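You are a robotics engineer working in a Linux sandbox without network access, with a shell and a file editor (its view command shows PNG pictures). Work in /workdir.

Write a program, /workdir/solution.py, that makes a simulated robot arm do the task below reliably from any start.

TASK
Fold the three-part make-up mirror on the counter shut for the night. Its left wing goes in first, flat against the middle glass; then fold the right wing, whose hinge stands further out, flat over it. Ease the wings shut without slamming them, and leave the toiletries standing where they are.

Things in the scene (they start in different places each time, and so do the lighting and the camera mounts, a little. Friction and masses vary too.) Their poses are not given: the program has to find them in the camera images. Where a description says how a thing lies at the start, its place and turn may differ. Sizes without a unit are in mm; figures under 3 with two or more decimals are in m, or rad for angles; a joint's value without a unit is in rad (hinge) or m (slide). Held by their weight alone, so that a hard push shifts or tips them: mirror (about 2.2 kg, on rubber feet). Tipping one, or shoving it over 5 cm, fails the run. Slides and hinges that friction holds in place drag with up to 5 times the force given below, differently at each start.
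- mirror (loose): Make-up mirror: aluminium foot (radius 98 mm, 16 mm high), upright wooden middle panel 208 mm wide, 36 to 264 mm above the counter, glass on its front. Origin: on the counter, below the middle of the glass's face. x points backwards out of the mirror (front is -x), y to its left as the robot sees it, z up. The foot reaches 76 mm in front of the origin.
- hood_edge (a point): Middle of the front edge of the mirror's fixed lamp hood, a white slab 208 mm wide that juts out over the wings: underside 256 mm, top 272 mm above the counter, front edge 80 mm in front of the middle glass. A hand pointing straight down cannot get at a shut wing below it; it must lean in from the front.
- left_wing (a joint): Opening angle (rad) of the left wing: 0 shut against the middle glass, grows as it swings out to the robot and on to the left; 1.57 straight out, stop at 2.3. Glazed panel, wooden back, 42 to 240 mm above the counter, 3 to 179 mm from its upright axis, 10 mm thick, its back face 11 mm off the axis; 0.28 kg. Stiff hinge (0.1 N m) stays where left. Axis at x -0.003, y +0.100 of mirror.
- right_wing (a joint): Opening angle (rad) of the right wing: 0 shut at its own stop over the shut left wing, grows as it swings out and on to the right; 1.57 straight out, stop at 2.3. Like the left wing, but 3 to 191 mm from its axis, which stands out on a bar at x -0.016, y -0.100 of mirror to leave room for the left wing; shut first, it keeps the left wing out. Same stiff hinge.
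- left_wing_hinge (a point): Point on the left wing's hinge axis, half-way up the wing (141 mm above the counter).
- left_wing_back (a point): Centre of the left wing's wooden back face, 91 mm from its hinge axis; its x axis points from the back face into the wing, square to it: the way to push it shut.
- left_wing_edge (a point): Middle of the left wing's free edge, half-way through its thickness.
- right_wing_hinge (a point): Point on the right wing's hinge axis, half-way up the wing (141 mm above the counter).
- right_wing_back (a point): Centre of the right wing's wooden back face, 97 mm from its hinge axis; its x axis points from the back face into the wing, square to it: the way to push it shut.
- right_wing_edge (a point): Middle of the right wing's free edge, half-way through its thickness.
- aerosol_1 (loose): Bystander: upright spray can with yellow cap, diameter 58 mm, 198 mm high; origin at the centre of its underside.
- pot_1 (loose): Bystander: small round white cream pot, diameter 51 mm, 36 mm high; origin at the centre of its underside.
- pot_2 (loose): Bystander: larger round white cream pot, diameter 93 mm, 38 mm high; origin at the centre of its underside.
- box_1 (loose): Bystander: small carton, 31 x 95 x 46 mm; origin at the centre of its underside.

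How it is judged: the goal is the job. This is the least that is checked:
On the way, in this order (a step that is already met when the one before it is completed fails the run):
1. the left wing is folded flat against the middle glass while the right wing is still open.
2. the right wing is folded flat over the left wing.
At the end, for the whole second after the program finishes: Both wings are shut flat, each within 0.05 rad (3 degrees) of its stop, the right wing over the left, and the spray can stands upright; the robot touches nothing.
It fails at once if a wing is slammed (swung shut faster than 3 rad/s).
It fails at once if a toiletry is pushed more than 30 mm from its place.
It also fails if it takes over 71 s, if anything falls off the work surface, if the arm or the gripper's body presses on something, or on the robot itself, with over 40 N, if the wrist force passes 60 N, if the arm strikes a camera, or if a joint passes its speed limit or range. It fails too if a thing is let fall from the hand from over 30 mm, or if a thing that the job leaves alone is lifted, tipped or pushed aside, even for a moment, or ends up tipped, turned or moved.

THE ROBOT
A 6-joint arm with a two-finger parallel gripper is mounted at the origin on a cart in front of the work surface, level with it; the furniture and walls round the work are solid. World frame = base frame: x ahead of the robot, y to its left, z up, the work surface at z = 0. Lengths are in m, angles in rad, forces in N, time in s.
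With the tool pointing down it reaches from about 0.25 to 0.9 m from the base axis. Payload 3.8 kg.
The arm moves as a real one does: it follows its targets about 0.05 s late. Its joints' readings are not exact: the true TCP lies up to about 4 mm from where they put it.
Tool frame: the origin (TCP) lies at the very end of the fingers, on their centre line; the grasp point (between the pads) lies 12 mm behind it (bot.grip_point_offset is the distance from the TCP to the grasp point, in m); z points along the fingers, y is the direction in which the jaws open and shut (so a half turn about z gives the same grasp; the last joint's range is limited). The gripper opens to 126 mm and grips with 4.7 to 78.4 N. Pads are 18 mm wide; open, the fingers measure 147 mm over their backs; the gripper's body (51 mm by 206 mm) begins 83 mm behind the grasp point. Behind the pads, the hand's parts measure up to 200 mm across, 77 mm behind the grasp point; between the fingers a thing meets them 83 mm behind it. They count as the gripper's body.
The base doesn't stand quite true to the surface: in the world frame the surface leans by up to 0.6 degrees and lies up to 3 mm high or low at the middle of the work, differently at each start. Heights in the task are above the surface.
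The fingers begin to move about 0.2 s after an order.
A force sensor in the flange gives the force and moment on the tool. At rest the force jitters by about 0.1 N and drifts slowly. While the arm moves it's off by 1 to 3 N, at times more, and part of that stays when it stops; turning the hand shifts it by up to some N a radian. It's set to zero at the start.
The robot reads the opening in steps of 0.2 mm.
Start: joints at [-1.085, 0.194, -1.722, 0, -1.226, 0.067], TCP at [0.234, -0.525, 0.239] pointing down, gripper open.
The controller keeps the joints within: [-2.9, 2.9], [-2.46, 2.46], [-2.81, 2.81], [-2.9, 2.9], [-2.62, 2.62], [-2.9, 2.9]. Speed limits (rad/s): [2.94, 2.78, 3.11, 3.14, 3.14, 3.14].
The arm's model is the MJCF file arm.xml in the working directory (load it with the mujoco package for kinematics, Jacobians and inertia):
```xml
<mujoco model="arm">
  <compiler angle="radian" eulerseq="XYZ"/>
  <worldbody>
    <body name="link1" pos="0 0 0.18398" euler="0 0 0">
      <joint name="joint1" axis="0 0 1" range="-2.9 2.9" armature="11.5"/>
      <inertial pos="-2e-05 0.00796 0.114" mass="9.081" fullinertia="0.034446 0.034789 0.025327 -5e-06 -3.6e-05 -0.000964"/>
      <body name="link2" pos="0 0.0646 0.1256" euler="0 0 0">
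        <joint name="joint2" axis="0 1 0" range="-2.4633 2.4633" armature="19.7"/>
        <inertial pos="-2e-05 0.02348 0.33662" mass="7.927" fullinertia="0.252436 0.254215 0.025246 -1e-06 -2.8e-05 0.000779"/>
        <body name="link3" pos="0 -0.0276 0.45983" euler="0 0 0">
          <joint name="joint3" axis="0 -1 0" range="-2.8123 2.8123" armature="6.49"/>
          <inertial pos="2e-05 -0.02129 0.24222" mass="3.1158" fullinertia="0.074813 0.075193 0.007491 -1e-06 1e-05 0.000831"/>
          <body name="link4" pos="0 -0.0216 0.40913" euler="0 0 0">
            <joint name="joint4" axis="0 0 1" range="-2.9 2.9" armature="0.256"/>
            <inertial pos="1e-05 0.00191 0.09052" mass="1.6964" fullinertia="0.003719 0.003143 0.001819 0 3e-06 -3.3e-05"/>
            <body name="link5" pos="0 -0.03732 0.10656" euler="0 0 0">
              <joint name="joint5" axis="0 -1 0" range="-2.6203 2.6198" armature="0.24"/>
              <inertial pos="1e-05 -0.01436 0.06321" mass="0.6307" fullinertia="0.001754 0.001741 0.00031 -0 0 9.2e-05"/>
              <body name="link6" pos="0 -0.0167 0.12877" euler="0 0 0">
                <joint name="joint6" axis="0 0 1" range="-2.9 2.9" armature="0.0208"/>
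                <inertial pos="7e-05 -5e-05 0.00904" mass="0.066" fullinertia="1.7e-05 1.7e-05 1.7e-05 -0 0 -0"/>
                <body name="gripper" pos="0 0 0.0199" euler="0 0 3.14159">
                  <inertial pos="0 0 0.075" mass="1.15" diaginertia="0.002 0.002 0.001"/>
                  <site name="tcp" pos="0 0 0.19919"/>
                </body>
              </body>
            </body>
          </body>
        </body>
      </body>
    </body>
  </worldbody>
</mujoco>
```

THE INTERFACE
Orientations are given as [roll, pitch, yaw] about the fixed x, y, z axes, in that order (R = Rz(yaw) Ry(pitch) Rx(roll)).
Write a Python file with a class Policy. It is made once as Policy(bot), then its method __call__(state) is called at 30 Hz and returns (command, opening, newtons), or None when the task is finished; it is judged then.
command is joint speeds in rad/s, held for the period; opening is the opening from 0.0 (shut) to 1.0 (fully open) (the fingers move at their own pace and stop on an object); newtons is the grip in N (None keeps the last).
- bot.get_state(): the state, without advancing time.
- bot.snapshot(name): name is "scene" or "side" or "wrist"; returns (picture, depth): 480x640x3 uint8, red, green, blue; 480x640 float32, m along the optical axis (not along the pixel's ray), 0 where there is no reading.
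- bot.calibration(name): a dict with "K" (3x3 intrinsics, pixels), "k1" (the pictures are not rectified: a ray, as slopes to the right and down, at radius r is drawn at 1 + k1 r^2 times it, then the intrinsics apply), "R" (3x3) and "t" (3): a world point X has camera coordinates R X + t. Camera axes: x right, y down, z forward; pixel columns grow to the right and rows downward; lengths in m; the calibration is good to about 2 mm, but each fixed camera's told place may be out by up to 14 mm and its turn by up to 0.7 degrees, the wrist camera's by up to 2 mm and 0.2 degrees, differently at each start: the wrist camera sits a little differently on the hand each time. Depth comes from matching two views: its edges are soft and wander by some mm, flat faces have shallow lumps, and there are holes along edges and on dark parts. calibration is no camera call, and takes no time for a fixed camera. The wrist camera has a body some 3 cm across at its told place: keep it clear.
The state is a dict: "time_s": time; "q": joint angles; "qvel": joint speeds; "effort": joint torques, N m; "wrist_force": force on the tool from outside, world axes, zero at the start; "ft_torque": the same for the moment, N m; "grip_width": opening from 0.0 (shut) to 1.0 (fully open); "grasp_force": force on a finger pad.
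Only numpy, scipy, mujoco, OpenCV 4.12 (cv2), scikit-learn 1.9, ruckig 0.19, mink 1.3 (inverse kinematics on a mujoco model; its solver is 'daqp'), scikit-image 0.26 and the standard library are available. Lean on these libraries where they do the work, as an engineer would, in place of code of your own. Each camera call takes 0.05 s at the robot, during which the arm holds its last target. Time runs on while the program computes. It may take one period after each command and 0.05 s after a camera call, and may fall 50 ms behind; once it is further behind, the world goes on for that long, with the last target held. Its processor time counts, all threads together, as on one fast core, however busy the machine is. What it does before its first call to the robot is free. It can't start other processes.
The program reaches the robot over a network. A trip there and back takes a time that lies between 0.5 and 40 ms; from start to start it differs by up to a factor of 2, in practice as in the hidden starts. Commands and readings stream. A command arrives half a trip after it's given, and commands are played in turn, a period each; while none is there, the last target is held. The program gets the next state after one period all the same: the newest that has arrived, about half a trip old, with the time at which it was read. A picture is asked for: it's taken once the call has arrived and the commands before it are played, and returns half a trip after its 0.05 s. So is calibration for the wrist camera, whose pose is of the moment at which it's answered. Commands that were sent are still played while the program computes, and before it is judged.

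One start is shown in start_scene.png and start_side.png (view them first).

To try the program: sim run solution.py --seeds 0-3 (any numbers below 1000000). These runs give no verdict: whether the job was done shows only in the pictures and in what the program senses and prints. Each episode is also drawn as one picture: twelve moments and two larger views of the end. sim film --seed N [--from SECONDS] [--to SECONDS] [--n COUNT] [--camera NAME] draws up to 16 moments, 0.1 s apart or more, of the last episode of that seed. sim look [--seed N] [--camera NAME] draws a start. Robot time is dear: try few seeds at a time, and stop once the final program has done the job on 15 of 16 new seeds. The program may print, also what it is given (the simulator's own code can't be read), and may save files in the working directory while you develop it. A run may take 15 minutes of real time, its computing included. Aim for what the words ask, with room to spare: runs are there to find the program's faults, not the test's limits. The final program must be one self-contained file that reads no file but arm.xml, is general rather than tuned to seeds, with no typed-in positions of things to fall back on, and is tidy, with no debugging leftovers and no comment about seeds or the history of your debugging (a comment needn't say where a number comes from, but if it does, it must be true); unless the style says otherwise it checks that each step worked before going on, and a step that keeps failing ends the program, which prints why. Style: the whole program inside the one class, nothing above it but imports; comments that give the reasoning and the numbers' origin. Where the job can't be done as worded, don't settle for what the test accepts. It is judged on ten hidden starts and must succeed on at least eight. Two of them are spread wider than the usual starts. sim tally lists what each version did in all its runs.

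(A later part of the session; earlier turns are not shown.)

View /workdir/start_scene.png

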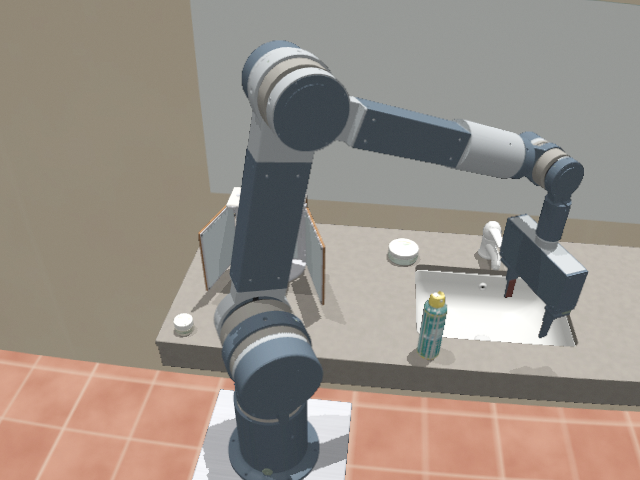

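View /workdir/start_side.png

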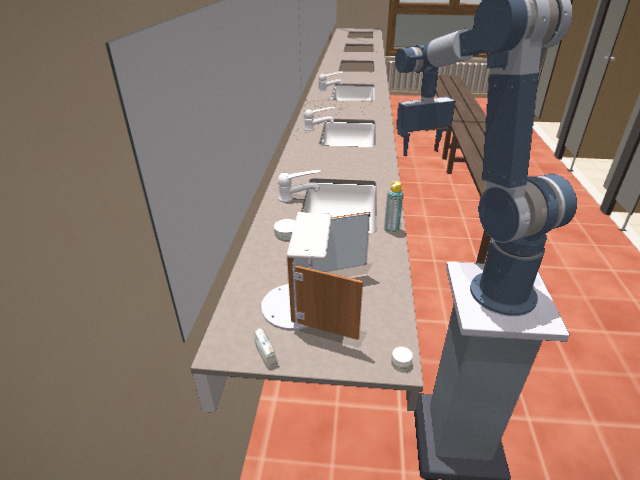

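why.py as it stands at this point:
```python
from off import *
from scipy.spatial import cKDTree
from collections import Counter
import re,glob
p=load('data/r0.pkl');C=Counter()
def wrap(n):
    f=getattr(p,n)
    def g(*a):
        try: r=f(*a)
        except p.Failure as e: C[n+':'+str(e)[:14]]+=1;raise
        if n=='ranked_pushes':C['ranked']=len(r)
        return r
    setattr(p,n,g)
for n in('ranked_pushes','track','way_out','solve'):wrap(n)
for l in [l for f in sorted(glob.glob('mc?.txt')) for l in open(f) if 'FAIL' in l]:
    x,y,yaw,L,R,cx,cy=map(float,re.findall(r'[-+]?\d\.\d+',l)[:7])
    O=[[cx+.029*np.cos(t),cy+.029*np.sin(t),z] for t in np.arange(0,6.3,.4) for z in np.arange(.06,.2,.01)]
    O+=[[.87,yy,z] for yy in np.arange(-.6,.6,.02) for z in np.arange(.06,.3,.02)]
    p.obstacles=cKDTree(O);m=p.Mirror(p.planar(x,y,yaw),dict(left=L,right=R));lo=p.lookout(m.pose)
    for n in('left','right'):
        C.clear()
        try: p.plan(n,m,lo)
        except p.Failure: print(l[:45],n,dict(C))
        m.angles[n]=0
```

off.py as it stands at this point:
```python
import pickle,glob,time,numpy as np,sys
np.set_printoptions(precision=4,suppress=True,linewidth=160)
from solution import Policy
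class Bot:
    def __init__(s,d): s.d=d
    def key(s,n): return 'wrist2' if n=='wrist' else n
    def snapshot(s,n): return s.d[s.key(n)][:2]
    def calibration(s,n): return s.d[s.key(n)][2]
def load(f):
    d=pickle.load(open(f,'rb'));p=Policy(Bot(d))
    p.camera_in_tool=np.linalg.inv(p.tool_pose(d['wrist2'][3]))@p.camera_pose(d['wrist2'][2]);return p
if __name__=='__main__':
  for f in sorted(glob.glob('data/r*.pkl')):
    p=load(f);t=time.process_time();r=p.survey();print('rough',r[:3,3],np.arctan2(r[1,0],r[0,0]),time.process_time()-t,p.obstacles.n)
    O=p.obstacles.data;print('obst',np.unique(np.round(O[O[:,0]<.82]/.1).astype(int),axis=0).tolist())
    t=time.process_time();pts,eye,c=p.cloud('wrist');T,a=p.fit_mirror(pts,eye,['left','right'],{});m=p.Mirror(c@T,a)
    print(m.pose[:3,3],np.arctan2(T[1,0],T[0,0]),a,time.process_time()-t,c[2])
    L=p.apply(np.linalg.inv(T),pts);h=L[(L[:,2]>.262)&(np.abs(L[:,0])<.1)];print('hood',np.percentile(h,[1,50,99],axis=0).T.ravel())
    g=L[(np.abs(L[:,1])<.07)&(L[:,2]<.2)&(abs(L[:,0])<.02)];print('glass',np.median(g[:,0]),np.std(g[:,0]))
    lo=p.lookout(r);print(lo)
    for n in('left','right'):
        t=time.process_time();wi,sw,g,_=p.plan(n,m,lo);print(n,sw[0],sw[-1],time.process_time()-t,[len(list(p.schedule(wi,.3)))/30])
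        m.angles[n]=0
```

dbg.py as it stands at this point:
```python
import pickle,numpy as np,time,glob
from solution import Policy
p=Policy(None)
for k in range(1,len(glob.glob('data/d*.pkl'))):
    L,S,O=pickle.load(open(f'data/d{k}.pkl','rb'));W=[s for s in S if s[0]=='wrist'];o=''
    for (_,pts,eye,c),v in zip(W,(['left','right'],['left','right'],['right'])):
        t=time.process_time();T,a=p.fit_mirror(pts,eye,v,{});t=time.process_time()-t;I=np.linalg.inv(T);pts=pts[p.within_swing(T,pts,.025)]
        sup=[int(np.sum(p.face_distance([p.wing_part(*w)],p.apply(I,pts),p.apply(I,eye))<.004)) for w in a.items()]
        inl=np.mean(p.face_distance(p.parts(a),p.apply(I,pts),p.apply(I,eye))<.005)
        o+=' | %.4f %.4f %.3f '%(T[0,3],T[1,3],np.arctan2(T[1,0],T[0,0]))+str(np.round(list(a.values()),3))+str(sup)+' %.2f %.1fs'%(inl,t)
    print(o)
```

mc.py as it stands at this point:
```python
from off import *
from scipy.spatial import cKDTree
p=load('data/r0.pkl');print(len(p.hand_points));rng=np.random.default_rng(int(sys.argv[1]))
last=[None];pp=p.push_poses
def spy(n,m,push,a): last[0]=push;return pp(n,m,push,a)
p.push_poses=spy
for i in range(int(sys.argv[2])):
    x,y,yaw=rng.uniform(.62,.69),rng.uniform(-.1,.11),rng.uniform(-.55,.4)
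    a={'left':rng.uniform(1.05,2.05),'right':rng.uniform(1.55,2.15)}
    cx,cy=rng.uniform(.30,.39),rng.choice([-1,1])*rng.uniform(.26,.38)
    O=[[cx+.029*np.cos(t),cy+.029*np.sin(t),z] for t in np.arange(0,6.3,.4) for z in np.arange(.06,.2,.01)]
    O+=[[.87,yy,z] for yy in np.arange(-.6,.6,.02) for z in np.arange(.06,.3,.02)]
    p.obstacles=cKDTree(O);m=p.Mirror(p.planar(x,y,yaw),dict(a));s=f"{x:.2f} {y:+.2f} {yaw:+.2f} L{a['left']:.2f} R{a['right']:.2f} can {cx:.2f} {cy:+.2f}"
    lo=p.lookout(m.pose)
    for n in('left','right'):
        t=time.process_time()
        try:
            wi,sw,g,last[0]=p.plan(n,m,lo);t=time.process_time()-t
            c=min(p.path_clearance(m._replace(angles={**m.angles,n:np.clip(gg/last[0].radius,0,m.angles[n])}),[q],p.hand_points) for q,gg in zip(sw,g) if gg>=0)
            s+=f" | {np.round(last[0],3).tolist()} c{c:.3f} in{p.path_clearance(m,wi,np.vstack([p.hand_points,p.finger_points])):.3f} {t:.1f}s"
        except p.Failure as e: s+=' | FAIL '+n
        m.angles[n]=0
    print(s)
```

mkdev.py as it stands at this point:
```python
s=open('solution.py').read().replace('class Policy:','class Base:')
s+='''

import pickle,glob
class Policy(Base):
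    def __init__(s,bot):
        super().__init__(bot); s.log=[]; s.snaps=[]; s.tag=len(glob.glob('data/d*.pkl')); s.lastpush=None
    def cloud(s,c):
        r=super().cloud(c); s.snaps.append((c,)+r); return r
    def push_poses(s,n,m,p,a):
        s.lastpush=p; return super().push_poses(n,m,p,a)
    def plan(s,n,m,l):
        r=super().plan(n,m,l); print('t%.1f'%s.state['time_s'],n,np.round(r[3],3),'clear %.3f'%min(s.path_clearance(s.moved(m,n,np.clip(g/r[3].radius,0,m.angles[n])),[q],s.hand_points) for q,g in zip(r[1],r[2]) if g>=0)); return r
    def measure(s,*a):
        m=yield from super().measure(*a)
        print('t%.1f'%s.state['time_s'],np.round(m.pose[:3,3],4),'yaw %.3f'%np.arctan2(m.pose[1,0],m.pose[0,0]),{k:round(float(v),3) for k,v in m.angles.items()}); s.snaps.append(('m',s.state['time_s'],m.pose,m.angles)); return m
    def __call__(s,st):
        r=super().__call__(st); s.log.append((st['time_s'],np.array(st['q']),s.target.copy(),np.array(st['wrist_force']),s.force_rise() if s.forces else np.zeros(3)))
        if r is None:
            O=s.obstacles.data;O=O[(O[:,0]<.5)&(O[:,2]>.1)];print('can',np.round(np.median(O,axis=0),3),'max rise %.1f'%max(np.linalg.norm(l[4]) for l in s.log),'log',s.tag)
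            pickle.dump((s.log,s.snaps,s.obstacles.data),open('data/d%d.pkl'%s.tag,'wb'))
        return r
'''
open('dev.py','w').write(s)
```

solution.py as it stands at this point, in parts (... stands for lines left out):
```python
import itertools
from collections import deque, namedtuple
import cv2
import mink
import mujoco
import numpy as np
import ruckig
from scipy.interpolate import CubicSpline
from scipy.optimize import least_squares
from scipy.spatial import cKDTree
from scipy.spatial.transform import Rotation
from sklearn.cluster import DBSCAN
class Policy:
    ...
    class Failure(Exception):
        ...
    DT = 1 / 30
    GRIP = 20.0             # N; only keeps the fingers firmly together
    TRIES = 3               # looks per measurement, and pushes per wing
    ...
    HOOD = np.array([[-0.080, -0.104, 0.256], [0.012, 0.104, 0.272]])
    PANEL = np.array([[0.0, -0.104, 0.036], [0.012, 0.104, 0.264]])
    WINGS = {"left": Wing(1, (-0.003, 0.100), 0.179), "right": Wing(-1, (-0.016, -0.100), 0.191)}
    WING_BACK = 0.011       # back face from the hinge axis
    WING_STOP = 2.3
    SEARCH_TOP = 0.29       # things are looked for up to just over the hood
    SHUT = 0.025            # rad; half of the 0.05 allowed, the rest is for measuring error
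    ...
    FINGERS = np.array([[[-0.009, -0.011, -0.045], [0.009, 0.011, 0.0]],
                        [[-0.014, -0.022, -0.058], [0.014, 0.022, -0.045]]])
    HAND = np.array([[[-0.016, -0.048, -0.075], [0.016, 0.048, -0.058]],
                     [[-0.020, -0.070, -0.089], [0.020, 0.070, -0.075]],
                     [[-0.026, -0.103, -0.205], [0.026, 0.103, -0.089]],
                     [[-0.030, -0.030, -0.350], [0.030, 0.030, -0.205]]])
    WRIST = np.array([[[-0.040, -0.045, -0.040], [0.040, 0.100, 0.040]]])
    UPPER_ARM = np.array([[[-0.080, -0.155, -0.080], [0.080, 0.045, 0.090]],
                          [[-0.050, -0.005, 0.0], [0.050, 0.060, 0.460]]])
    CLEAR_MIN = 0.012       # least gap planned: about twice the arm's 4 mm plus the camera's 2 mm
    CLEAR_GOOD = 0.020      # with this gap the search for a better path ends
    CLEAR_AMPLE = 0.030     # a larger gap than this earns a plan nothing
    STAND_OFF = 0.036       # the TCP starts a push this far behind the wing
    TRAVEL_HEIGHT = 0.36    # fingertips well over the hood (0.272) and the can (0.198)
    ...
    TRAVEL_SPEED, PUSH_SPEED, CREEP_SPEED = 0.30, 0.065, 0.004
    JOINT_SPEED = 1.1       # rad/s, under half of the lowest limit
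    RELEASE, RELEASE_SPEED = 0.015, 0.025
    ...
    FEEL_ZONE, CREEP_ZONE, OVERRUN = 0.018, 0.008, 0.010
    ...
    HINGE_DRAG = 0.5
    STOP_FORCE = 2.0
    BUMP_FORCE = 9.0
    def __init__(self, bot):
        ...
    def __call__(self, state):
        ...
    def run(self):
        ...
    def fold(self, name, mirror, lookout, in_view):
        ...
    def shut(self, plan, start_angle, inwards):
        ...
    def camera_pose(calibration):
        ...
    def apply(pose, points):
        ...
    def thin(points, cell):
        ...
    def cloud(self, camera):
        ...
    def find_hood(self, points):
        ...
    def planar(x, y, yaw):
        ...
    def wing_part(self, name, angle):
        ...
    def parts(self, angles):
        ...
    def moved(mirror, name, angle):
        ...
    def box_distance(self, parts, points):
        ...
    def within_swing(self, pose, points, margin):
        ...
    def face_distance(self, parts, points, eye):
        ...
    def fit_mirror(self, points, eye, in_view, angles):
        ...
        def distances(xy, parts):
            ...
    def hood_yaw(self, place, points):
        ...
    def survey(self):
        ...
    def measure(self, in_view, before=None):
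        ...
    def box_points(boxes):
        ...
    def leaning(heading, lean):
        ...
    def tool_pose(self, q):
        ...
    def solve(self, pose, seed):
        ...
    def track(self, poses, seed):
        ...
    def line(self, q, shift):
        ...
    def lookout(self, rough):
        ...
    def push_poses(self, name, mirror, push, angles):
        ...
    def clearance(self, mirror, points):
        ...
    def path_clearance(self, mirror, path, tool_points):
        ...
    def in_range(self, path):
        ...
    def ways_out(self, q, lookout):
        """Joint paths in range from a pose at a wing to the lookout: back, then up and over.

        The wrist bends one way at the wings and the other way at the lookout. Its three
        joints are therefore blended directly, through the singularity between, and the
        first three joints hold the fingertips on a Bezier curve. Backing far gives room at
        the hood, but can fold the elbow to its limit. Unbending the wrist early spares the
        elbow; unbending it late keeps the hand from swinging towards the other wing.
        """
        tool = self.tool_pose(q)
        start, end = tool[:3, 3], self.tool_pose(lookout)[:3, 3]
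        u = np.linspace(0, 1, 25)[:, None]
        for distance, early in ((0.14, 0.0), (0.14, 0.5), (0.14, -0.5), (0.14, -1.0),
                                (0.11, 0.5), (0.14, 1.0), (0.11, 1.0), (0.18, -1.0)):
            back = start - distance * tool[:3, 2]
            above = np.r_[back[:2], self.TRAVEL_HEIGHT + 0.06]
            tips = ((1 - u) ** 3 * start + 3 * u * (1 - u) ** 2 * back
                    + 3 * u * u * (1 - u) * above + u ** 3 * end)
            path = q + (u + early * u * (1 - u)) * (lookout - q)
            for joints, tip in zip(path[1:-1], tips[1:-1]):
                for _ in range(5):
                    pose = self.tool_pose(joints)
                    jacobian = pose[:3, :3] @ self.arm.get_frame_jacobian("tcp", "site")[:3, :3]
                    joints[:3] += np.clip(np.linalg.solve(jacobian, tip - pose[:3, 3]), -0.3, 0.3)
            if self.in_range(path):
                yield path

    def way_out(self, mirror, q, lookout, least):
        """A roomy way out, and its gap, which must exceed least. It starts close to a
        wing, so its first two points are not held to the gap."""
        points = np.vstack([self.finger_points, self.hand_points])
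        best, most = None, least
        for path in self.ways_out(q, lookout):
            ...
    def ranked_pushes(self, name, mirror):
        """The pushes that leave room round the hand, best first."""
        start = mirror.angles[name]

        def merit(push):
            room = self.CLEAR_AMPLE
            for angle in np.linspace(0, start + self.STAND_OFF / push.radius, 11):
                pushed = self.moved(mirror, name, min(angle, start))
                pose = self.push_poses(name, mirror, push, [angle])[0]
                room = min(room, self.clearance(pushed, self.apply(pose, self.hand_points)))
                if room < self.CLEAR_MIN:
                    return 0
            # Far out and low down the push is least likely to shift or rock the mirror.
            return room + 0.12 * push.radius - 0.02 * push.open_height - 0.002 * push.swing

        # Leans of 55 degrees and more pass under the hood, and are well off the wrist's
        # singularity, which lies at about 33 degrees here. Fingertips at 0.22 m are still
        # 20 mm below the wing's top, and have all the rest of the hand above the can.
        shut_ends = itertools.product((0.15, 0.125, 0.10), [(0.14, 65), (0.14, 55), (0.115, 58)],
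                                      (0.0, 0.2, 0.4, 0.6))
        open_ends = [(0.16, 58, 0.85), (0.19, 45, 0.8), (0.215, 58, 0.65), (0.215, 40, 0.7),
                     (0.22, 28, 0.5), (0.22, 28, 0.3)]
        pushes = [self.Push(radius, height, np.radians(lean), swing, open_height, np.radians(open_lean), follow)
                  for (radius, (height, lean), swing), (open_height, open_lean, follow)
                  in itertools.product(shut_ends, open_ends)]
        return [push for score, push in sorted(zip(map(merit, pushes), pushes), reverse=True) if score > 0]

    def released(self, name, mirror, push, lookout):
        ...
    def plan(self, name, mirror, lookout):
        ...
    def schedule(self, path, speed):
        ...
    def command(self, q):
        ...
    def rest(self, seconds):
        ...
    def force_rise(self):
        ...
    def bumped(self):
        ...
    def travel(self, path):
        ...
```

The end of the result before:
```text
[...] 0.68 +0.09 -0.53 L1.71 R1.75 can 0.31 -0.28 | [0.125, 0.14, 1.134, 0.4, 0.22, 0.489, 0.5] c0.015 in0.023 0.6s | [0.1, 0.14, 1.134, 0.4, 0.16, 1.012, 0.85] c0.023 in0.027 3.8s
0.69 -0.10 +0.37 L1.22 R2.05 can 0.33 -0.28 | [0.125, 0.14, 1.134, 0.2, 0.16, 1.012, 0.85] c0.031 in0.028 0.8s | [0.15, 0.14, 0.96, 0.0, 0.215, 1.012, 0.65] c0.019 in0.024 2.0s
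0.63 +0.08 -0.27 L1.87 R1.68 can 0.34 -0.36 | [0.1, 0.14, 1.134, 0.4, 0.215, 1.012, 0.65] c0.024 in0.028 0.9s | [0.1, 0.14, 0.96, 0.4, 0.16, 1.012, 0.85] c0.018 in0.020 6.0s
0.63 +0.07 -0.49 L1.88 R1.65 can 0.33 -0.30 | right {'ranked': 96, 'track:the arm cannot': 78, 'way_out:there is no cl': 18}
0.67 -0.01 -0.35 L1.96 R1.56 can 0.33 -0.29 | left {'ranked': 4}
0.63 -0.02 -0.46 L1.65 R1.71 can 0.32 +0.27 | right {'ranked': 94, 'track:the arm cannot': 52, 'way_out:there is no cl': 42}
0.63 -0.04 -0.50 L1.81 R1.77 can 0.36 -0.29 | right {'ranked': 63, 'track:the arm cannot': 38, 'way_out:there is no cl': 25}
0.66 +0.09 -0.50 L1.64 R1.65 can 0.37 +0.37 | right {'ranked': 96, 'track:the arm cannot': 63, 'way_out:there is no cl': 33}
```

```bash
cd /workdir; export OMP_NUM_THREADS=1; cp solution.py bak.py; grep -n "shut_ends = itertools" -B4 -A5 solution.py
sed -i 's/\[(0.14, 65), (0.14, 55), (0.115, 58)\]/[(0.14, 65), (0.14, 55), (0.115, 58), (0.115, 50)]/; s/(0.16, 58, 0.85), (0.19, 45, 0.8)/(0.16, 58, 0.85), (0.17, 51, 0.85), (0.19, 45, 0.8)/' solution.py; time python why.py
```

```text
539-
540-        # Leans of 55 degrees and more pass under the hood, and are well off the wrist's
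541-        # singularity, which lies at about 33 degrees here. Fingertips at 0.22 m are still
542-        # 20 mm below the wing's top, and have all the rest of the hand above the can.
543:        shut_ends = itertools.product((0.15, 0.125, 0.10), [(0.14, 65), (0.14, 55), (0.115, 58)],
544-                                      (0.0, 0.2, 0.4, 0.6))
545-        open_ends = [(0.16, 58, 0.85), (0.19, 45, 0.8), (0.215, 58, 0.65), (0.215, 40, 0.7),
546-                     (0.22, 28, 0.5), (0.22, 28, 0.3)]
547-        pushes = [self.Push(radius, height, np.radians(lean), swing, open_height, np.radians(open_lean), follow)
548-                  for (radius, (height, lean), swing), (open_height, open_lean, follow)
0.63 +0.07 -0.49 L1.88 R1.65 can 0.33 -0.30 | right {'ranked': 142, 'track:the arm cannot': 110, 'way_out:there is no cl': 32}
0.67 -0.01 -0.35 L1.96 R1.56 can 0.33 -0.29 | left {'ranked': 4}
0.63 -0.02 -0.46 L1.65 R1.71 can 0.32 +0.27 | right {'ranked': 139, 'track:the arm cannot': 71, 'way_out:there is no cl': 68}
0.66 +0.09 -0.50 L1.64 R1.65 can 0.37 +0.37 | right {'ranked': 142, 'track:the arm cannot': 90, 'way_out:there is no cl': 52}

real	0m49.031s
user	0m48.230s
sys	0m0.242s
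```

```bash
cd /workdir; export OMP_NUM_THREADS=1; cp bak.py solution.py
sed -i 's/(0.11, 1.0), (0.18, -1.0)):/(0.11, 1.0), (0.18, -1.0), (0.05, 0.5)):/' solution.py; python why.py; echo;  sed -i 's/(0.16, 58, 0.85), (0.19, 45, 0.8)/(0.16, 58, 0.85), (0.17, 51, 0.85), (0.19, 45, 0.8)/' solution.py; python why.py
```

```text
0.63 +0.07 -0.49 L1.88 R1.65 can 0.33 -0.30 | right {'ranked': 96, 'track:the arm cannot': 78, 'way_out:there is no cl': 18}
0.67 -0.01 -0.35 L1.96 R1.56 can 0.33 -0.29 | left {'ranked': 4}
0.63 -0.02 -0.46 L1.65 R1.71 can 0.32 +0.27 | right {'ranked': 94, 'track:the arm cannot': 52, 'way_out:there is no cl': 42}
0.63 -0.04 -0.50 L1.81 R1.77 can 0.36 -0.29 | right {'ranked': 63, 'track:the arm cannot': 38, 'way_out:there is no cl': 25}
0.66 +0.09 -0.50 L1.64 R1.65 can 0.37 +0.37 | right {'ranked': 96, 'track:the arm cannot': 63, 'way_out:there is no cl': 33}

0.63 +0.07 -0.49 L1.88 R1.65 can 0.33 -0.30 | right {'ranked': 116, 'track:the arm cannot': 89, 'way_out:there is no cl': 27}
0.67 -0.01 -0.35 L1.96 R1.56 can 0.33 -0.29 | left {'ranked': 4}
0.63 -0.02 -0.46 L1.65 R1.71 can 0.32 +0.27 | right {'ranked': 114, 'track:the arm cannot': 59, 'way_out:there is no cl': 55}
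0.66 +0.09 -0.50 L1.64 R1.65 can 0.37 +0.37 | right {'ranked': 116, 'track:the arm cannot': 70, 'way_out:there is no cl': 46}
```

```bash
cd /workdir; export OMP_NUM_THREADS=1; cat > dbg.py <<'E'
from off import *
from scipy.spatial import cKDTree
p=load('data/r0.pkl');p.obstacles=cKDTree([[5,5,5]])
m=p.Mirror(p.planar(.63,-.02,-.46),dict(left=0,right=1.71));lo=p.lookout(m.pose);print(lo)
n=0;ir=p.in_range
for push in p.ranked_pushes('right',m):
    try:
        q=p.released('right',m,push,lo);sw=p.track(p.push_poses('right',m,push,np.linspace(0,1.71+.036/push.radius,50)),q)
    except p.Failure: continue
    print(np.round(push,2),sw[-1],sw[:,2].min(),p.path_clearance(m,sw,np.empty((0,3))))
    p.in_range=lambda a:True
    for w in p.ways_out(sw[-1],lo):print('   ',ir(w),w[:,2].min().round(2),w[:,2].argmin(),np.abs(np.diff(w,axis=0)).max(0),p.path_clearance(m,w[2:],p.hand_points).round(3))
    p.in_range=ir;n+=1
    if n==3:break
E
python dbg.py
```

```text
[ 0.4953 -0.7512 -2.3493 -0.477  -1.0865  0.8674]
[0.15 0.14 1.13 0.4  0.16 1.01 0.85] [-0.9285  0.418  -2.0606 -2.4588  1.5028  0.4757] -2.725163900249974 0.052057709784912434
    False -2.96 13 [0.1103 0.1736 0.131  0.0826 0.1079 0.0163] 0.0
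    False -2.94 10 [0.1032 0.2193 0.1895 0.1221 0.1596 0.0241] 0.0
    False -3.0 16 [0.1458 0.2062 0.1684 0.1221 0.1596 0.0241] 0.0
    False -3.04 18 [0.1888 0.2703 0.2226 0.1617 0.2113 0.032 ] 0.0
    False -2.95 10 [0.106  0.2158 0.1885 0.1221 0.1596 0.0241] 0.0
    False -2.92 7 [0.1267 0.2735 0.2468 0.1617 0.2113 0.032 ] 0.0
    False -2.93 8 [0.1305 0.2678 0.2457 0.1617 0.2113 0.032 ] 0.0
    False -3.02 18 [0.1948 0.2753 0.2248 0.1617 0.2113 0.032 ] 0.0
    False -2.97 10 [0.1114 0.2072 0.1862 0.1221 0.1596 0.0241] 0.0
[0.15 0.14 1.13 0.4  0.17 0.89 0.85] [-0.8957  0.3175 -2.08   -2.5003  1.4471  0.5485] -2.716790886205981 0.05456298110031148
    False -2.97 13 [0.1084 0.1706 0.1296 0.0843 0.1056 0.0133] 0.0
    False -2.95 10 [0.1023 0.2161 0.1872 0.1247 0.1562 0.0197] 0.0
    False -3.0 16 [0.1429 0.2023 0.1663 0.1247 0.1562 0.0197] 0.0
    False -3.03 18 [0.1845 0.2656 0.22   0.1651 0.2067 0.026 ] 0.0
    False -2.96 10 [0.1048 0.2114 0.186  0.1247 0.1562 0.0197] 0.0
    False -2.93 7 [0.1255 0.2716 0.2437 0.1651 0.2067 0.026 ] 0.0
    False -2.94 7 [0.129  0.2647 0.2424 0.1651 0.2067 0.026 ] 0.0
    False -3.02 18 [0.1902 0.2703 0.222  0.1651 0.2067 0.026 ] 0.0
    False -2.97 10 [0.1097 0.2007 0.1832 0.1247 0.1562 0.0197] 0.0
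[0.12 0.14 0.96 0.2  0.16 1.01 0.85] [-0.947   0.3905 -2.1103 -2.3514  1.4288  0.5246] -2.7276083508757316 0.04730449990235834
    False -2.93 13 [0.1039 0.1573 0.1265 0.0781 0.1048 0.0143] 0.0
    False -2.9 10 [0.0966 0.1999 0.1791 0.1155 0.155  0.0211] 0.0
    False -2.97 16 [0.1382 0.1939 0.1596 0.1155 0.155  0.0211] 0.0
    False -3.01 18 [0.1792 0.2554 0.2116 0.1529 0.2052 0.028 ] 0.0
    False -2.9 10 [0.0989 0.1932 0.1768 0.1155 0.155  0.0211] 0.0
    False -2.87 7 [0.1179 0.246  0.2298 0.1529 0.2052 0.028 ] 0.0
    False -2.87 7 [0.1216 0.2391 0.2275 0.1529 0.2052 0.028 ] 0.0
    False -3.01 18 [0.1861 0.265  0.216  0.1529 0.2052 0.028 ] 0.0
    False -2.89 10 [0.103  0.1793 0.1721 0.1155 0.155  0.0211] 0.0
```

```bash
cd /workdir; export OMP_NUM_THREADS=1; python - <<'E'
s=open('solution.py').read()
s=s.replace(", (0.05, 0.5)):","):")
s=s.replace('''            if self.in_range(path):
                yield path
''','''            if self.in_range(path):
                yield path
        # From far to one side that curve can draw the wrist in too near the base. Failing
        # all else, then: lift the hand by leaning the upper arm back, and swing it round.
        lifted = q + [0, -0.45, 0, 0, 0, 0]
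        path = (1 - u) ** 3 * q + 3 * u * (1 - u) * lifted + u ** 3 * lookout
        if self.in_range(path):
            yield path
''')
open('solution.py','w').write(s)
E
python why.py; for i in 5 6 7 8; do python mc.py $i 40 > mc$((i-4)).txt & done; wait; cat mc?.txt | grep -E "FAIL|c-|c0.00|in0.0[01]| [5-9]\..s"
```

```text
0.67 -0.01 -0.35 L1.96 R1.56 can 0.33 -0.29 | left {'ranked': 4}
0.67 -0.07 -0.50 L1.90 R1.56 can 0.39 +0.36 | FAIL left | [0.15, 0.14, 1.134, 0.2, 0.16, 1.012, 0.85] c0.032 in0.030 1.6s
0.69 -0.07 -0.31 L1.89 R1.61 can 0.32 +0.31 | [0.1, 0.14, 0.96, 0.2, 0.215, 0.698, 0.7] c0.014 in0.017 1.0s | [0.15, 0.14, 1.134, 0.2, 0.16, 1.012, 0.85] c0.032 in0.030 1.6s
0.63 +0.09 -0.49 L1.11 R1.56 can 0.38 +0.27 | FAIL left | [0.1, 0.14, 0.96, 0.4, 0.16, 1.012, 0.85] c0.017 in0.026 0.6s
```

```bash
cd /workdir; cat solution.py | head -215; awk 'length>110{print FILENAME": "FNR": "length}' solution.py
```

```bash
cd /workdir; sed -n '375,$p' solution.py; python mkdev.py; cp dev.py devretry.py; cat >> devretry.py <<'E'
    cut=[0.007,None,0.03,None,None]
    def shut(s,plan,a,inw):
        c=s.cut.pop(0)
        if c: k=plan.gaps>c; plan=plan._replace(sweep=plan.sweep[k],gaps=plan.gaps[k])
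        return (yield from super().shut(plan,a,inw))
E
sim run devretry.py --seeds 4
```

```text
import itertools
from collections import deque, namedtuple

import cv2
import mink
import mujoco
import numpy as np
import ruckig
from scipy.interpolate import CubicSpline
from scipy.optimize import least_squares
from scipy.spatial import cKDTree
from scipy.spatial.transform import Rotation
from sklearn.cluster import DBSCAN


class Policy:
    """Folds the make-up mirror shut: the left wing, then the right wing.

    A fixed camera finds the lamp hood; the wrist camera then fits a box model of the
    mirror (place, turn, both wing angles) to its depth picture. Each wing is pushed round
    its hinge with the tips of the shut fingers, the hand leaning in under the hood. The
    last millimetres are crept until the wrist feels the stop, and a new look checks the
    wing. The job is one generator that yields a joint speed command per period.
    """

    class Failure(Exception):
        """A step that cannot be done; its text is printed as the reason for giving up."""

    # pose: 4x4, mirror frame to world. angles: wing name -> opening angle.
    Mirror = namedtuple("Mirror", "pose angles")
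    # side: +1 if the hinge is on the mirror's +y side. hinge: (x, y) in the mirror frame.
    Wing = namedtuple("Wing", "side hinge length")
    # How a wing is pushed. radius: the fingertips' distance from the hinge. height, lean:
    # the fingertips' height and the hand's lean from the vertical at the shut wing, and
    # open_height, open_lean: at the open one. swing: how far the wrist is swung to the
    # hinge's side at the shut wing. follow: the share of the wing's turn the hand follows.
    Push = namedtuple("Push", "radius height lean swing open_height open_lean follow")
    # way_in: joint path from the lookout to behind the wing. sweep: joint path of the push.
    # gaps: the fingertips' way still to go to the stop, for each point of the sweep.
    Plan = namedtuple("Plan", "way_in sweep gaps push")
    # A moment on a joint path: its fractional index and its joint angles.
    Place = namedtuple("Place", "index q")

    DT = 1 / 30
    GRIP = 20.0             # N; only keeps the fingers firmly together
    TRIES = 3               # looks per measurement, and pushes per wing

    # The mirror, from the task's description. Boxes are (low corner, high corner). The
    # panel's thickness is not given; it is the hood's depth seen by the camera less 80 mm.
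    HOOD = np.array([[-0.080, -0.104, 0.256], [0.012, 0.104, 0.272]])
    PANEL = np.array([[0.0, -0.104, 0.036], [0.012, 0.104, 0.264]])
    WINGS = {"left": Wing(1, (-0.003, 0.100), 0.179), "right": Wing(-1, (-0.016, -0.100), 0.191)}
    WING_BACK = 0.011       # back face from the hinge axis
    WING_STOP = 2.3
    SEARCH_TOP = 0.29       # things are looked for up to just over the hood
    SHUT = 0.025            # rad; half of the 0.05 allowed, the rest is for measuring error

    # The robot as boxes. Pads and gripper body are from its description; the rest is
    # rounded up from depth pictures of it. The shut hand is given in the tool frame, the
    # housing of joint 5 in link5's frame, the shoulder and upper arm in link2's.
    FINGERS = np.array([[[-0.009, -0.011, -0.045], [0.009, 0.011, 0.0]],
                        [[-0.014, -0.022, -0.058], [0.014, 0.022, -0.045]]])
    HAND = np.array([[[-0.016, -0.048, -0.075], [0.016, 0.048, -0.058]],
                     [[-0.020, -0.070, -0.089], [0.020, 0.070, -0.075]],
                     [[-0.026, -0.103, -0.205], [0.026, 0.103, -0.089]],
                     [[-0.030, -0.030, -0.350], [0.030, 0.030, -0.205]]])
    WRIST = np.array([[[-0.040, -0.045, -0.040], [0.040, 0.100, 0.040]]])
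    UPPER_ARM = np.array([[[-0.080, -0.155, -0.080], [0.080, 0.045, 0.090]],
                          [[-0.050, -0.005, 0.0], [0.050, 0.060, 0.460]]])

    CLEAR_MIN = 0.012       # least gap planned: about twice the arm's 4 mm plus the camera's 2 mm
    CLEAR_GOOD = 0.020      # with this gap the search for a better path ends
    CLEAR_AMPLE = 0.030     # a larger gap than this earns a plan nothing
    STAND_OFF = 0.036       # the TCP starts a push this far behind the wing
    TRAVEL_HEIGHT = 0.36    # fingertips well over the hood (0.272) and the can (0.198)

    # A wing turns at about 0.5 rad/s under PUSH_SPEED, a sixth of a slam. At CREEP_SPEED
    # the 0.15 s or so that sensing and stopping take is under 1 mm.
    TRAVEL_SPEED, PUSH_SPEED, CREEP_SPEED = 0.30, 0.065, 0.004
    JOINT_SPEED = 1.1       # rad/s, under half of the lowest limit
    RELEASE, RELEASE_SPEED = 0.015, 0.025
    # Counted from where the camera puts the stop: it is felt for from FEEL_ZONE before
    # that, crept up on from CREEP_ZONE before, and given up on at OVERRUN beyond.
    FEEL_ZONE, CREEP_ZONE, OVERRUN = 0.018, 0.008, 0.010

    # The mirror weighs 22 N on a 98 mm foot, so some 12 N at wing height would tip it. The
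    # hinge drags with up to 0.5 N m, 3 to 5 N at the fingertips. The sensor's zero wanders
    # as the hand turns, so both limits are rises over the force of a moment before.
    HINGE_DRAG = 0.5
    STOP_FORCE = 2.0
    BUMP_FORCE = 9.0

    def __init__(self, bot):
        self.bot = bot
        self.model = mujoco.MjModel.from_xml_path("arm.xml")
        self.arm = mink.Configuration(self.model)
        self.finger_points = self.box_points(self.FINGERS)
        self.hand_points = self.box_points(self.HAND)
        self.wrist_points = self.box_points(self.WRIST)
        self.forces = deque(maxlen=30)      # the last second of wrist forces
        self.state = None
        self.target = None                  # joint target: the sum of the commands so far
        self.camera_in_tool = None
        self.obstacles = None
        self.job = self.run()

    def __call__(self, state):
        self.state = state
        self.forces.append(np.array(state["wrist_force"]))
        try:
            speeds = next(self.job, None)
        except self.Failure as reason:
            print(f"Giving up: {reason}")
            return None
        return None if speeds is None else (speeds, 0.0, self.GRIP)

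    # ------------------------------------------------------------------ the job

    def run(self):
        self.target = np.array(self.state["q"], dtype=float)
        tool = self.tool_pose(self.target)
        self.camera_in_tool = np.linalg.inv(tool) @ self.camera_pose(self.bot.calibration("wrist"))

        # Rising first takes the hand out of the heights in which things are looked for.
        yield from self.travel(self.line(self.target, [0, 0, self.TRAVEL_HEIGHT + 0.03 - tool[2, 3]]))
        rough = self.survey()
        lookout = self.lookout(rough)
        yield from self.travel(np.linspace(self.target, lookout, 30))
        mirror = yield from self.measure(list(self.WINGS))

        # Once the right wing is pushed it hides the left one, which is then not measured.
        mirror = yield from self.fold("left", mirror, lookout, ["left", "right"])
        mirror = yield from self.fold("right", mirror, lookout, ["right"])
        print("Both wings are shut.")

    def fold(self, name, mirror, lookout, in_view):
        """Pushes one wing until a look shows it shut; returns the mirror as last seen."""
        for _ in range(self.TRIES):
            plan = self.plan(name, mirror, lookout)
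            yield from self.travel(plan.way_in)
            outcome, gap = yield from self.shut(plan, mirror.angles[name], mirror.pose[:3, 0])

            # The pads grip the wood, so they leave it slowly and square to its face.
            angle = np.clip(gap / plan.push.radius, 0, mirror.angles[name])
            inwards = (mirror.pose @ self.wing_part(name, angle)[0])[:3, 0]
            for place in self.schedule(self.line(self.target, -self.RELEASE * inwards), self.RELEASE_SPEED):
                yield self.command(place.q)
            self.forces.clear()
            # The stop is a little off where it was planned, so less room must do here.
            way, _ = self.way_out(self.moved(mirror, name, angle), self.target, lookout, self.CLEAR_MIN / 2)
            yield from self.travel(way)

            mirror = yield from self.measure(in_view, mirror)
            angle = mirror.angles[name]
            print(f"{name} wing: {outcome} at {gap * 1000:.1f} mm to go; now seen at {angle:.3f} rad")
            if angle < self.SHUT:
                return mirror
        raise self.Failure(f"the {name} wing is still {angle:.2f} rad open after {self.TRIES} pushes")

    def shut(self, plan, start_angle, inwards):
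        """Follows the sweep until the stop is felt; returns how it ended and the gap left."""
        # Slow down in step with the gap that is left, to a creep before the stop.
        speed = np.clip(self.CREEP_SPEED + 2.0 * (plan.gaps - self.CREEP_ZONE),
                        self.CREEP_SPEED, self.PUSH_SPEED)
        # A wing that is nearly shut is first touched just where its stop is felt for. The
        # hinge's drag then has to be allowed for, counting from the force before the touch.
        nearly_shut = start_angle * plan.push.radius < self.FEEL_ZONE + self.STAND_OFF
        untouched = self.forces[-1]
        for place in self.schedule(plan.sweep, speed):
            gap = np.interp(place.index, np.arange(len(plan.gaps)), plan.gaps)
            if nearly_shut:
                resistance = (untouched - self.forces[-1]) @ inwards - self.HINGE_DRAG / plan.push.radius
            else:
                resistance = -self.force_rise() @ inwards
            if gap < self.FEEL_ZONE and resistance > self.STOP_FORCE:
                return "stop felt", gap
            if self.bumped():
                return "blocked", gap
            yield self.command(place.q)
        return "no stop felt", gap

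    # ------------------------------------------------------------------ seeing

    @staticmethod
    def camera_pose(calibration):
        pose = np.eye(4)
        pose[:3, :3], pose[:3, 3] = calibration["R"], calibration["t"]
        return np.linalg.inv(pose)

    @staticmethod
    def apply(pose, points):
        return points @ pose[:3, :3].T + pose[:3, 3]

    @staticmethod
    def thin(points, cell):
        """Keeps one point per cubic cell, so that near and far faces weigh alike."""
        keys = np.floor(points / cell).astype(np.int64) @ [1 << 40, 1 << 20, 1]
        return points[np.unique(keys, return_index=True)[1]]

    def cloud(self, camera):
        """One depth picture in the counter's frame, in which z is the height above it.

        Returns the points that stand on the counter within reach, the camera's place, and
        the counter frame's pose in the world.
        """
        _, depth = self.bot.snapshot(camera)
        calibration = self.bot.calibration(camera)
        # Soft depth edges leave points in mid-air; they show as steps of over 4 % in 2 pixels.
        step = cv2.morphologyEx(depth, cv2.MORPH_GRADIENT, np.ones((3, 3), np.uint8))
        rows, columns = np.nonzero((depth > 0) & (step < 0.04 * depth))
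        slopes = cv2.undistortPoints(np.c_[columns, rows].astype(np.float32)[:, None],
                                     np.array(calibration["K"]),
                                     np.array([calibration["k1"], 0, 0, 0]))[:, 0]
        eye = self.camera_pose(calibration)
        points = self.apply(eye, np.c_[slopes, np.ones(len(slopes))] * depth[rows, columns, None])
solution.py: 553: 112
solution.py: 588: 113
```

```text
    # ------------------------------------------------------------------ planning

    @staticmethod
    def box_points(boxes):
        """Points at most 20 mm apart on the surfaces of boxes."""
        clouds = []
        for low, high in boxes:
            axes = [np.linspace(a, b, int(np.ceil((b - a) / 0.02)) + 1) for a, b in zip(low, high)]
            grid = np.array(list(itertools.product(*axes)))
            clouds.append(grid[((grid == low) | (grid == high)).any(axis=1)])
        return np.vstack(clouds)

    @staticmethod
    def leaning(heading, lean):
        """Tool rotation: leaning from the vertical towards heading, jaws level, camera on top."""
        return Rotation.from_euler("ZYX", [heading, -lean, np.pi]).as_matrix()

    def tool_pose(self, q):
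        self.arm.update(q)
        return self.arm.get_transform_frame_to_world("tcp", "site").as_matrix()

    def solve(self, pose, seed):
        """The joint angles nearest to seed that put the tool at pose."""
        task = mink.FrameTask("tcp", "site", position_cost=1.0, orientation_cost=0.3, lm_damping=0.3)
        task.set_target(mink.SE3.from_matrix(pose))
        self.arm.update(seed)
        for _ in range(60):
            if np.linalg.norm(task.compute_error(self.arm)) < 5e-5:
                return self.arm.q
            self.arm.integrate_inplace(mink.solve_ik(self.arm, [task], 1.0, "daqp", damping=1e-8), 1.0)
        raise self.Failure("a pose is out of the arm's reach")

    def track(self, poses, seed):
        """Joint path through the poses; it must keep 0.2 rad off the wrist's singularity."""
        path = [seed]
        for pose in poses:
            path.append(self.solve(pose, path[-1]))
            if not self.in_range(path[-2:]) or abs(path[-1][4]) < 0.2:
                raise self.Failure("the arm cannot follow a path")
        return np.array(path[1:])

    def line(self, q, shift):
        """Joint path that moves the hand by shift without turning it."""
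        poses = np.tile(self.tool_pose(q), (8, 1, 1))
        poses[:, :3, 3] += np.linspace(0, 1, 8)[:, None] * shift
        return self.track(poses, q)

    def lookout(self, rough):
        """Joints for looking at the mirror from in front and above.

        From 0.28 m before the glass and 0.57 m up the camera sees the lower half of a shut
        wing past the hood, and both open wings past the hand. It faces the mirror only
        half-way, as the wrist would otherwise be swung round close by the base axis.
        """
        origin = rough[:3, 3]
        bearing = np.arctan2(origin[1], origin[0])
        heading = (bearing + np.arctan2(rough[1, 0], rough[0, 0])) / 2
        eye = origin + [-0.28 * np.cos(heading), -0.28 * np.sin(heading), 0.57]
        pose = np.eye(4)
        pose[:3, :3] = self.leaning(heading, np.radians(37))
        pose[:3, 3] = eye - pose[:3, :3] @ self.camera_in_tool[:3, 3]
        return self.solve(pose, np.array([bearing, -0.6, -2.3, 0, -0.9, 0]))      # elbow up

    def push_poses(self, name, mirror, push, angles):
        """Tool poses at which the fingertips touch the wing's back at the given angles."""
        side = self.WINGS[name].side
        poses = []
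        for angle in angles:
            wing = self.wing_part(name, angle)[0]
            # The hand's turn dies away as the wing shuts, which keeps the force zero steady.
            turned = max(angle, 0) ** 2 / (abs(angle) + 0.3)
            # Between 1.6 and 0.2 rad the hand comes down from over the can to under the hood.
            share = (1 - np.cos(np.pi * np.clip((angle - 0.2) / 1.4, 0, 1))) / 2
            height = push.height + share * (push.open_height - push.height)
            lean = push.lean + share * (push.open_lean - push.lean)
            pose = np.eye(4)
            pose[:3, :3] = self.leaning(-side * (push.swing + push.follow * turned), lean)
            pose[:3, 3] = self.apply(wing, np.array([-self.WING_BACK, -side * push.radius, height]))
            poses.append(mirror.pose @ pose)
        return poses

    def clearance(self, mirror, points):
        """The least gap between points in the world and anything seen."""
        low = self.apply(np.linalg.inv(mirror.pose), points[points[:, 2] < 0.33])
        to_mirror = self.box_distance(self.parts(mirror.angles), low).min(initial=np.inf)
        # What reaches the top of the heights searched, such as the wall, goes on upwards.
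        # Obstacles get 20 mm more, for the fixed cameras' errors.
        points = np.minimum(points, [np.inf, np.inf, self.SEARCH_TOP])
        return min(to_mirror, self.obstacles.query(points, distance_upper_bound=0.055)[0].min() - 0.020)

    def path_clearance(self, mirror, path, tool_points):
        """The least gap along a joint path: of the wrist and the given points of the hand
        to anything seen, and of the wrist to the arm's own shoulder and upper arm."""
        points, to_self = [], np.inf
        for q in path:
            tool = self.tool_pose(q)
            link2, link5 = (self.arm.get_transform_frame_to_world(link, "body").as_matrix()
                            for link in ("link2", "link5"))
            wrist = self.apply(link5, self.wrist_points)
            to_self = min(to_self, self.box_distance([(link2, box) for box in self.UPPER_ARM], wrist).min())
            points += [wrist, self.apply(tool, tool_points)]
        return min(to_self, self.clearance(mirror, np.vstack(points)))

    def in_range(self, path):
        """Whether a joint path is smooth and stays 0.08 rad inside the joints' ranges."""
        return (np.all(np.abs(path) < self.model.jnt_range[:, 1] - 0.08)
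                and np.abs(np.diff(path, axis=0)).max() < 0.3)

    def ways_out(self, q, lookout):
        """Joint paths in range from a pose at a wing to the lookout: back, then up and over.

        The wrist bends one way at the wings and the other way at the lookout. Its three
        joints are therefore blended directly, through the singularity between, and the
        first three joints hold the fingertips on a Bezier curve. Backing far gives room at
        the hood, but can fold the elbow to its limit. Unbending the wrist early spares the
        elbow; unbending it late keeps the hand from swinging towards the other wing.
        """
        tool = self.tool_pose(q)
        start, end = tool[:3, 3], self.tool_pose(lookout)[:3, 3]
        u = np.linspace(0, 1, 25)[:, None]
        for distance, early in ((0.14, 0.0), (0.14, 0.5), (0.14, -0.5), (0.14, -1.0),
                                (0.11, 0.5), (0.14, 1.0), (0.11, 1.0), (0.18, -1.0)):
            back = start - distance * tool[:3, 2]
            above = np.r_[back[:2], self.TRAVEL_HEIGHT + 0.06]
            tips = ((1 - u) ** 3 * start + 3 * u * (1 - u) ** 2 * back
                    + 3 * u * u * (1 - u) * above + u ** 3 * end)
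            path = q + (u + early * u * (1 - u)) * (lookout - q)
            for joints, tip in zip(path[1:-1], tips[1:-1]):
                for _ in range(5):
                    pose = self.tool_pose(joints)
                    jacobian = pose[:3, :3] @ self.arm.get_frame_jacobian("tcp", "site")[:3, :3]
                    joints[:3] += np.clip(np.linalg.solve(jacobian, tip - pose[:3, 3]), -0.3, 0.3)
            if self.in_range(path):
                yield path
        # From far to one side that curve can draw the wrist in too near the base. Failing
        # all else, then: lift the hand by leaning the upper arm back, and swing it round.
        lifted = q + [0, -0.45, 0, 0, 0, 0]
        path = (1 - u) ** 3 * q + 3 * u * (1 - u) * lifted + u ** 3 * lookout
        if self.in_range(path):
            yield path

    def way_out(self, mirror, q, lookout, least):
        """A roomy way out, and its gap, which must exceed least. It starts close to a
        wing, so its first two points are not held to the gap."""
        points = np.vstack([self.finger_points, self.hand_points])
        best, most = None, least
        for path in self.ways_out(q, lookout):
            room = self.path_clearance(mirror, path[2:], points)
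            if room > most:
                best, most = path, room
            if most > self.CLEAR_GOOD:
                break
        if best is None:
            raise self.Failure("there is no clear way between the wing and the lookout")
        return best, most

    def ranked_pushes(self, name, mirror):
        """The pushes that leave room round the hand, best first."""
        start = mirror.angles[name]

        def merit(push):
            room = self.CLEAR_AMPLE
            for angle in np.linspace(0, start + self.STAND_OFF / push.radius, 11):
                pushed = self.moved(mirror, name, min(angle, start))
                pose = self.push_poses(name, mirror, push, [angle])[0]
                room = min(room, self.clearance(pushed, self.apply(pose, self.hand_points)))
                if room < self.CLEAR_MIN:
                    return 0
            # Far out and low down the push is least likely to shift or rock the mirror.
            return room + 0.12 * push.radius - 0.02 * push.open_height - 0.002 * push.swing

        # Leans of 55 degrees and more pass under the hood, and are well off the wrist's
        # singularity, which lies at about 33 degrees here. Fingertips at 0.22 m are still
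        # 20 mm below the wing's top, and have all the rest of the hand above the can.
        shut_ends = itertools.product((0.15, 0.125, 0.10), [(0.14, 65), (0.14, 55), (0.115, 58)],
                                      (0.0, 0.2, 0.4, 0.6))
        open_ends = [(0.16, 58, 0.85), (0.17, 51, 0.85), (0.19, 45, 0.8), (0.215, 58, 0.65), (0.215, 40, 0.7),
                     (0.22, 28, 0.5), (0.22, 28, 0.3)]
        pushes = [self.Push(radius, height, np.radians(lean), swing, open_height, np.radians(open_lean), follow)
                  for (radius, (height, lean), swing), (open_height, open_lean, follow)
                  in itertools.product(shut_ends, open_ends)]
        return [push for score, push in sorted(zip(map(merit, pushes), pushes), reverse=True) if score > 0]

    def released(self, name, mirror, push, lookout):
        """The joints just off the shut wing, having checked that the arm can leave from there."""
        pose = self.push_poses(name, mirror, push, [self.RELEASE / push.radius])[0]
        # Seeded with the elbow up and the wrist bent up and towards the hand's heading.
        wrist = pose[:3, 3] - 0.348 * pose[:3, 2]      # joint 5's place, from arm.xml
        bearing = np.arctan2(wrist[1], wrist[0])
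        aside = bearing - np.arctan2(pose[1, 2], pose[0, 2])
        q = self.solve(pose, np.array([bearing, 0.1, -2.3, aside, 0.6, -aside]))
        self.way_out(self.moved(mirror, name, 0), q, lookout, self.CLEAR_MIN)
        return q

    def plan(self, name, mirror, lookout):
        """The Plan for the best push that the arm can make.

        The ranking knows only the hand; here the joints and the wrist's room come in.
        """
        shut_ends = {}          # joints for each shut end tried, None if it is no use
        found = []
        for push in self.ranked_pushes(name, mirror):
            # Closer spacing towards the stop, where the speed changes.
            first = mirror.angles[name] * push.radius + self.STAND_OFF
            u = np.linspace(0, 1, 50)
            gaps = -self.OVERRUN + (first + self.OVERRUN) * (0.2 * u + 0.8 * u * u)
            end = push[:4]
            try:
                if end not in shut_ends:
                    shut_ends[end] = None
                    shut_ends[end] = self.released(name, mirror, push, lookout)
                if shut_ends[end] is None:
                    continue
                sweep = self.track(self.push_poses(name, mirror, push, gaps / push.radius), shut_ends[end])[::-1]
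                way, way_room = self.way_out(mirror, sweep[0], lookout, self.CLEAR_MIN)
            except self.Failure:
                continue
            room = min(way_room, self.path_clearance(mirror, sweep, np.empty((0, 3))))
            if room > self.CLEAR_MIN:
                found.append((room, self.Plan(way[::-1], sweep, gaps[::-1], push)))
            # Each costs a fifth of a second or so, hence only a few tight ones are compared.
            if room > self.CLEAR_GOOD or len(found) == 5:
                break
        if not found:
            raise self.Failure(f"there is no room for the hand to push the {name} wing shut")
        return max(found, key=lambda entry: entry[0])[1]

    # ------------------------------------------------------------------ moving

    def schedule(self, path, speed):
        """Yields a place on the joint path for each period, from rest to rest.

        The path is laid out over the time it would take at the fingertips' speed (one
        value, or one per point) and the joint speed; ruckig eases that clock in and out.
        """
        tips = np.array([self.tool_pose(q)[:3, 3] for q in path])
        steps = np.maximum(
            np.linalg.norm(np.diff(tips, axis=0), axis=1) / np.broadcast_to(speed, len(path))[1:],
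            np.abs(np.diff(path, axis=0)).max(axis=1) / self.JOINT_SPEED)
        clock = np.r_[0, np.cumsum(steps + 1e-6)]
        spline = CubicSpline(clock, path)
        ease = ruckig.InputParameter(1)
        ease.current_position, ease.target_position = [0.0], [clock[-1]]
        ease.max_velocity, ease.max_acceleration, ease.max_jerk = [1.0], [2.0], [8.0]
        trajectory = ruckig.Trajectory(1)
        ruckig.Ruckig(1).calculate(ease, trajectory)
        for time in np.arange(self.DT, trajectory.duration + self.DT, self.DT):
            now = trajectory.at_time(min(time, trajectory.duration))[0][0]
            yield self.Place(np.interp(now, clock, np.arange(len(path))), spline(now))

    def command(self, q):
        speeds = (q - self.target) / self.DT
        self.target = q
        return speeds

    def rest(self, seconds):
        for _ in range(round(seconds / self.DT)):
            yield np.zeros(6)

    def force_rise(self):
        """The wrist force now, less its median over the last second but for the newest 0.2 s."""
        forces = np.array(self.forces)
        return forces[-2:].mean(axis=0) - np.median(forces[:max(len(forces) - 6, 1)], axis=0)

    def bumped(self):
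        return np.linalg.norm(self.force_rise()) > self.BUMP_FORCE

    def travel(self, path):
        """Moves through what should be free space."""
        for place in self.schedule(path, self.TRAVEL_SPEED):
            yield self.command(place.q)
            if self.bumped():
                raise self.Failure("the hand met something on its way")
seed 4: ran (55.44 s, 5.45 s of it while the program computed)
  peaks (forces smoothed over 0.04 s; joint_speed as a share of its limit): {'wrist_N': 13.43, 'joint_speed': 0.41}
  printed:
    t4.9 [0.6924 0.0461 0.0008] yaw -0.035 {'left': 1.617, 'right': 1.762}
    t4.9 left [0.1   0.14  1.134 0.2   0.16  1.012 0.85 ] clear 0.027
    t18.4 [6.945e-01 4.670e-02 6.000e-04] yaw -0.035 {'left': 0.047, 'right': 1.766}
    left wing: no stop felt at 7.7 mm to go; now seen at 0.047 rad
    t18.4 left [0.1   0.14  1.134 0.2   0.16  1.012 0.85 ] clear 0.031
    t28.8 [6.936e-01 4.590e-02 6.000e-04] yaw -0.038 {'left': -0.01, 'right': 1.764}
    left wing: stop felt at 3.1 mm to go; now seen at -0.010 rad
    t28.8 right [0.15  0.14  1.134 0.2   0.215 1.012 0.65 ] clear 0.028
    t42.5 [6.942e-01 4.810e-02 5.000e-04] yaw -0.039 {'left': -0.01, 'right': 0.194}
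    right wing: no stop felt at 32.3 mm to go; now seen at 0.194 rad
    t42.5 right [0.15  0.14  1.134 0.    0.16  1.012 0.85 ] clear 0.041
    t53.8 [6.944e-01 4.330e-02 6.000e-04] yaw -0.038 {'left': -0.01, 'right': -0.0}
    right wing: stop felt at 3.4 mm to go; now seen at -0.000 rad
    Both wings are shut.
    can [ 0.32  -0.299  0.149] max rise 14.1 log 7
seed 4 drawn, picture: /workdir/pics/film_12_4.png
1 run
```

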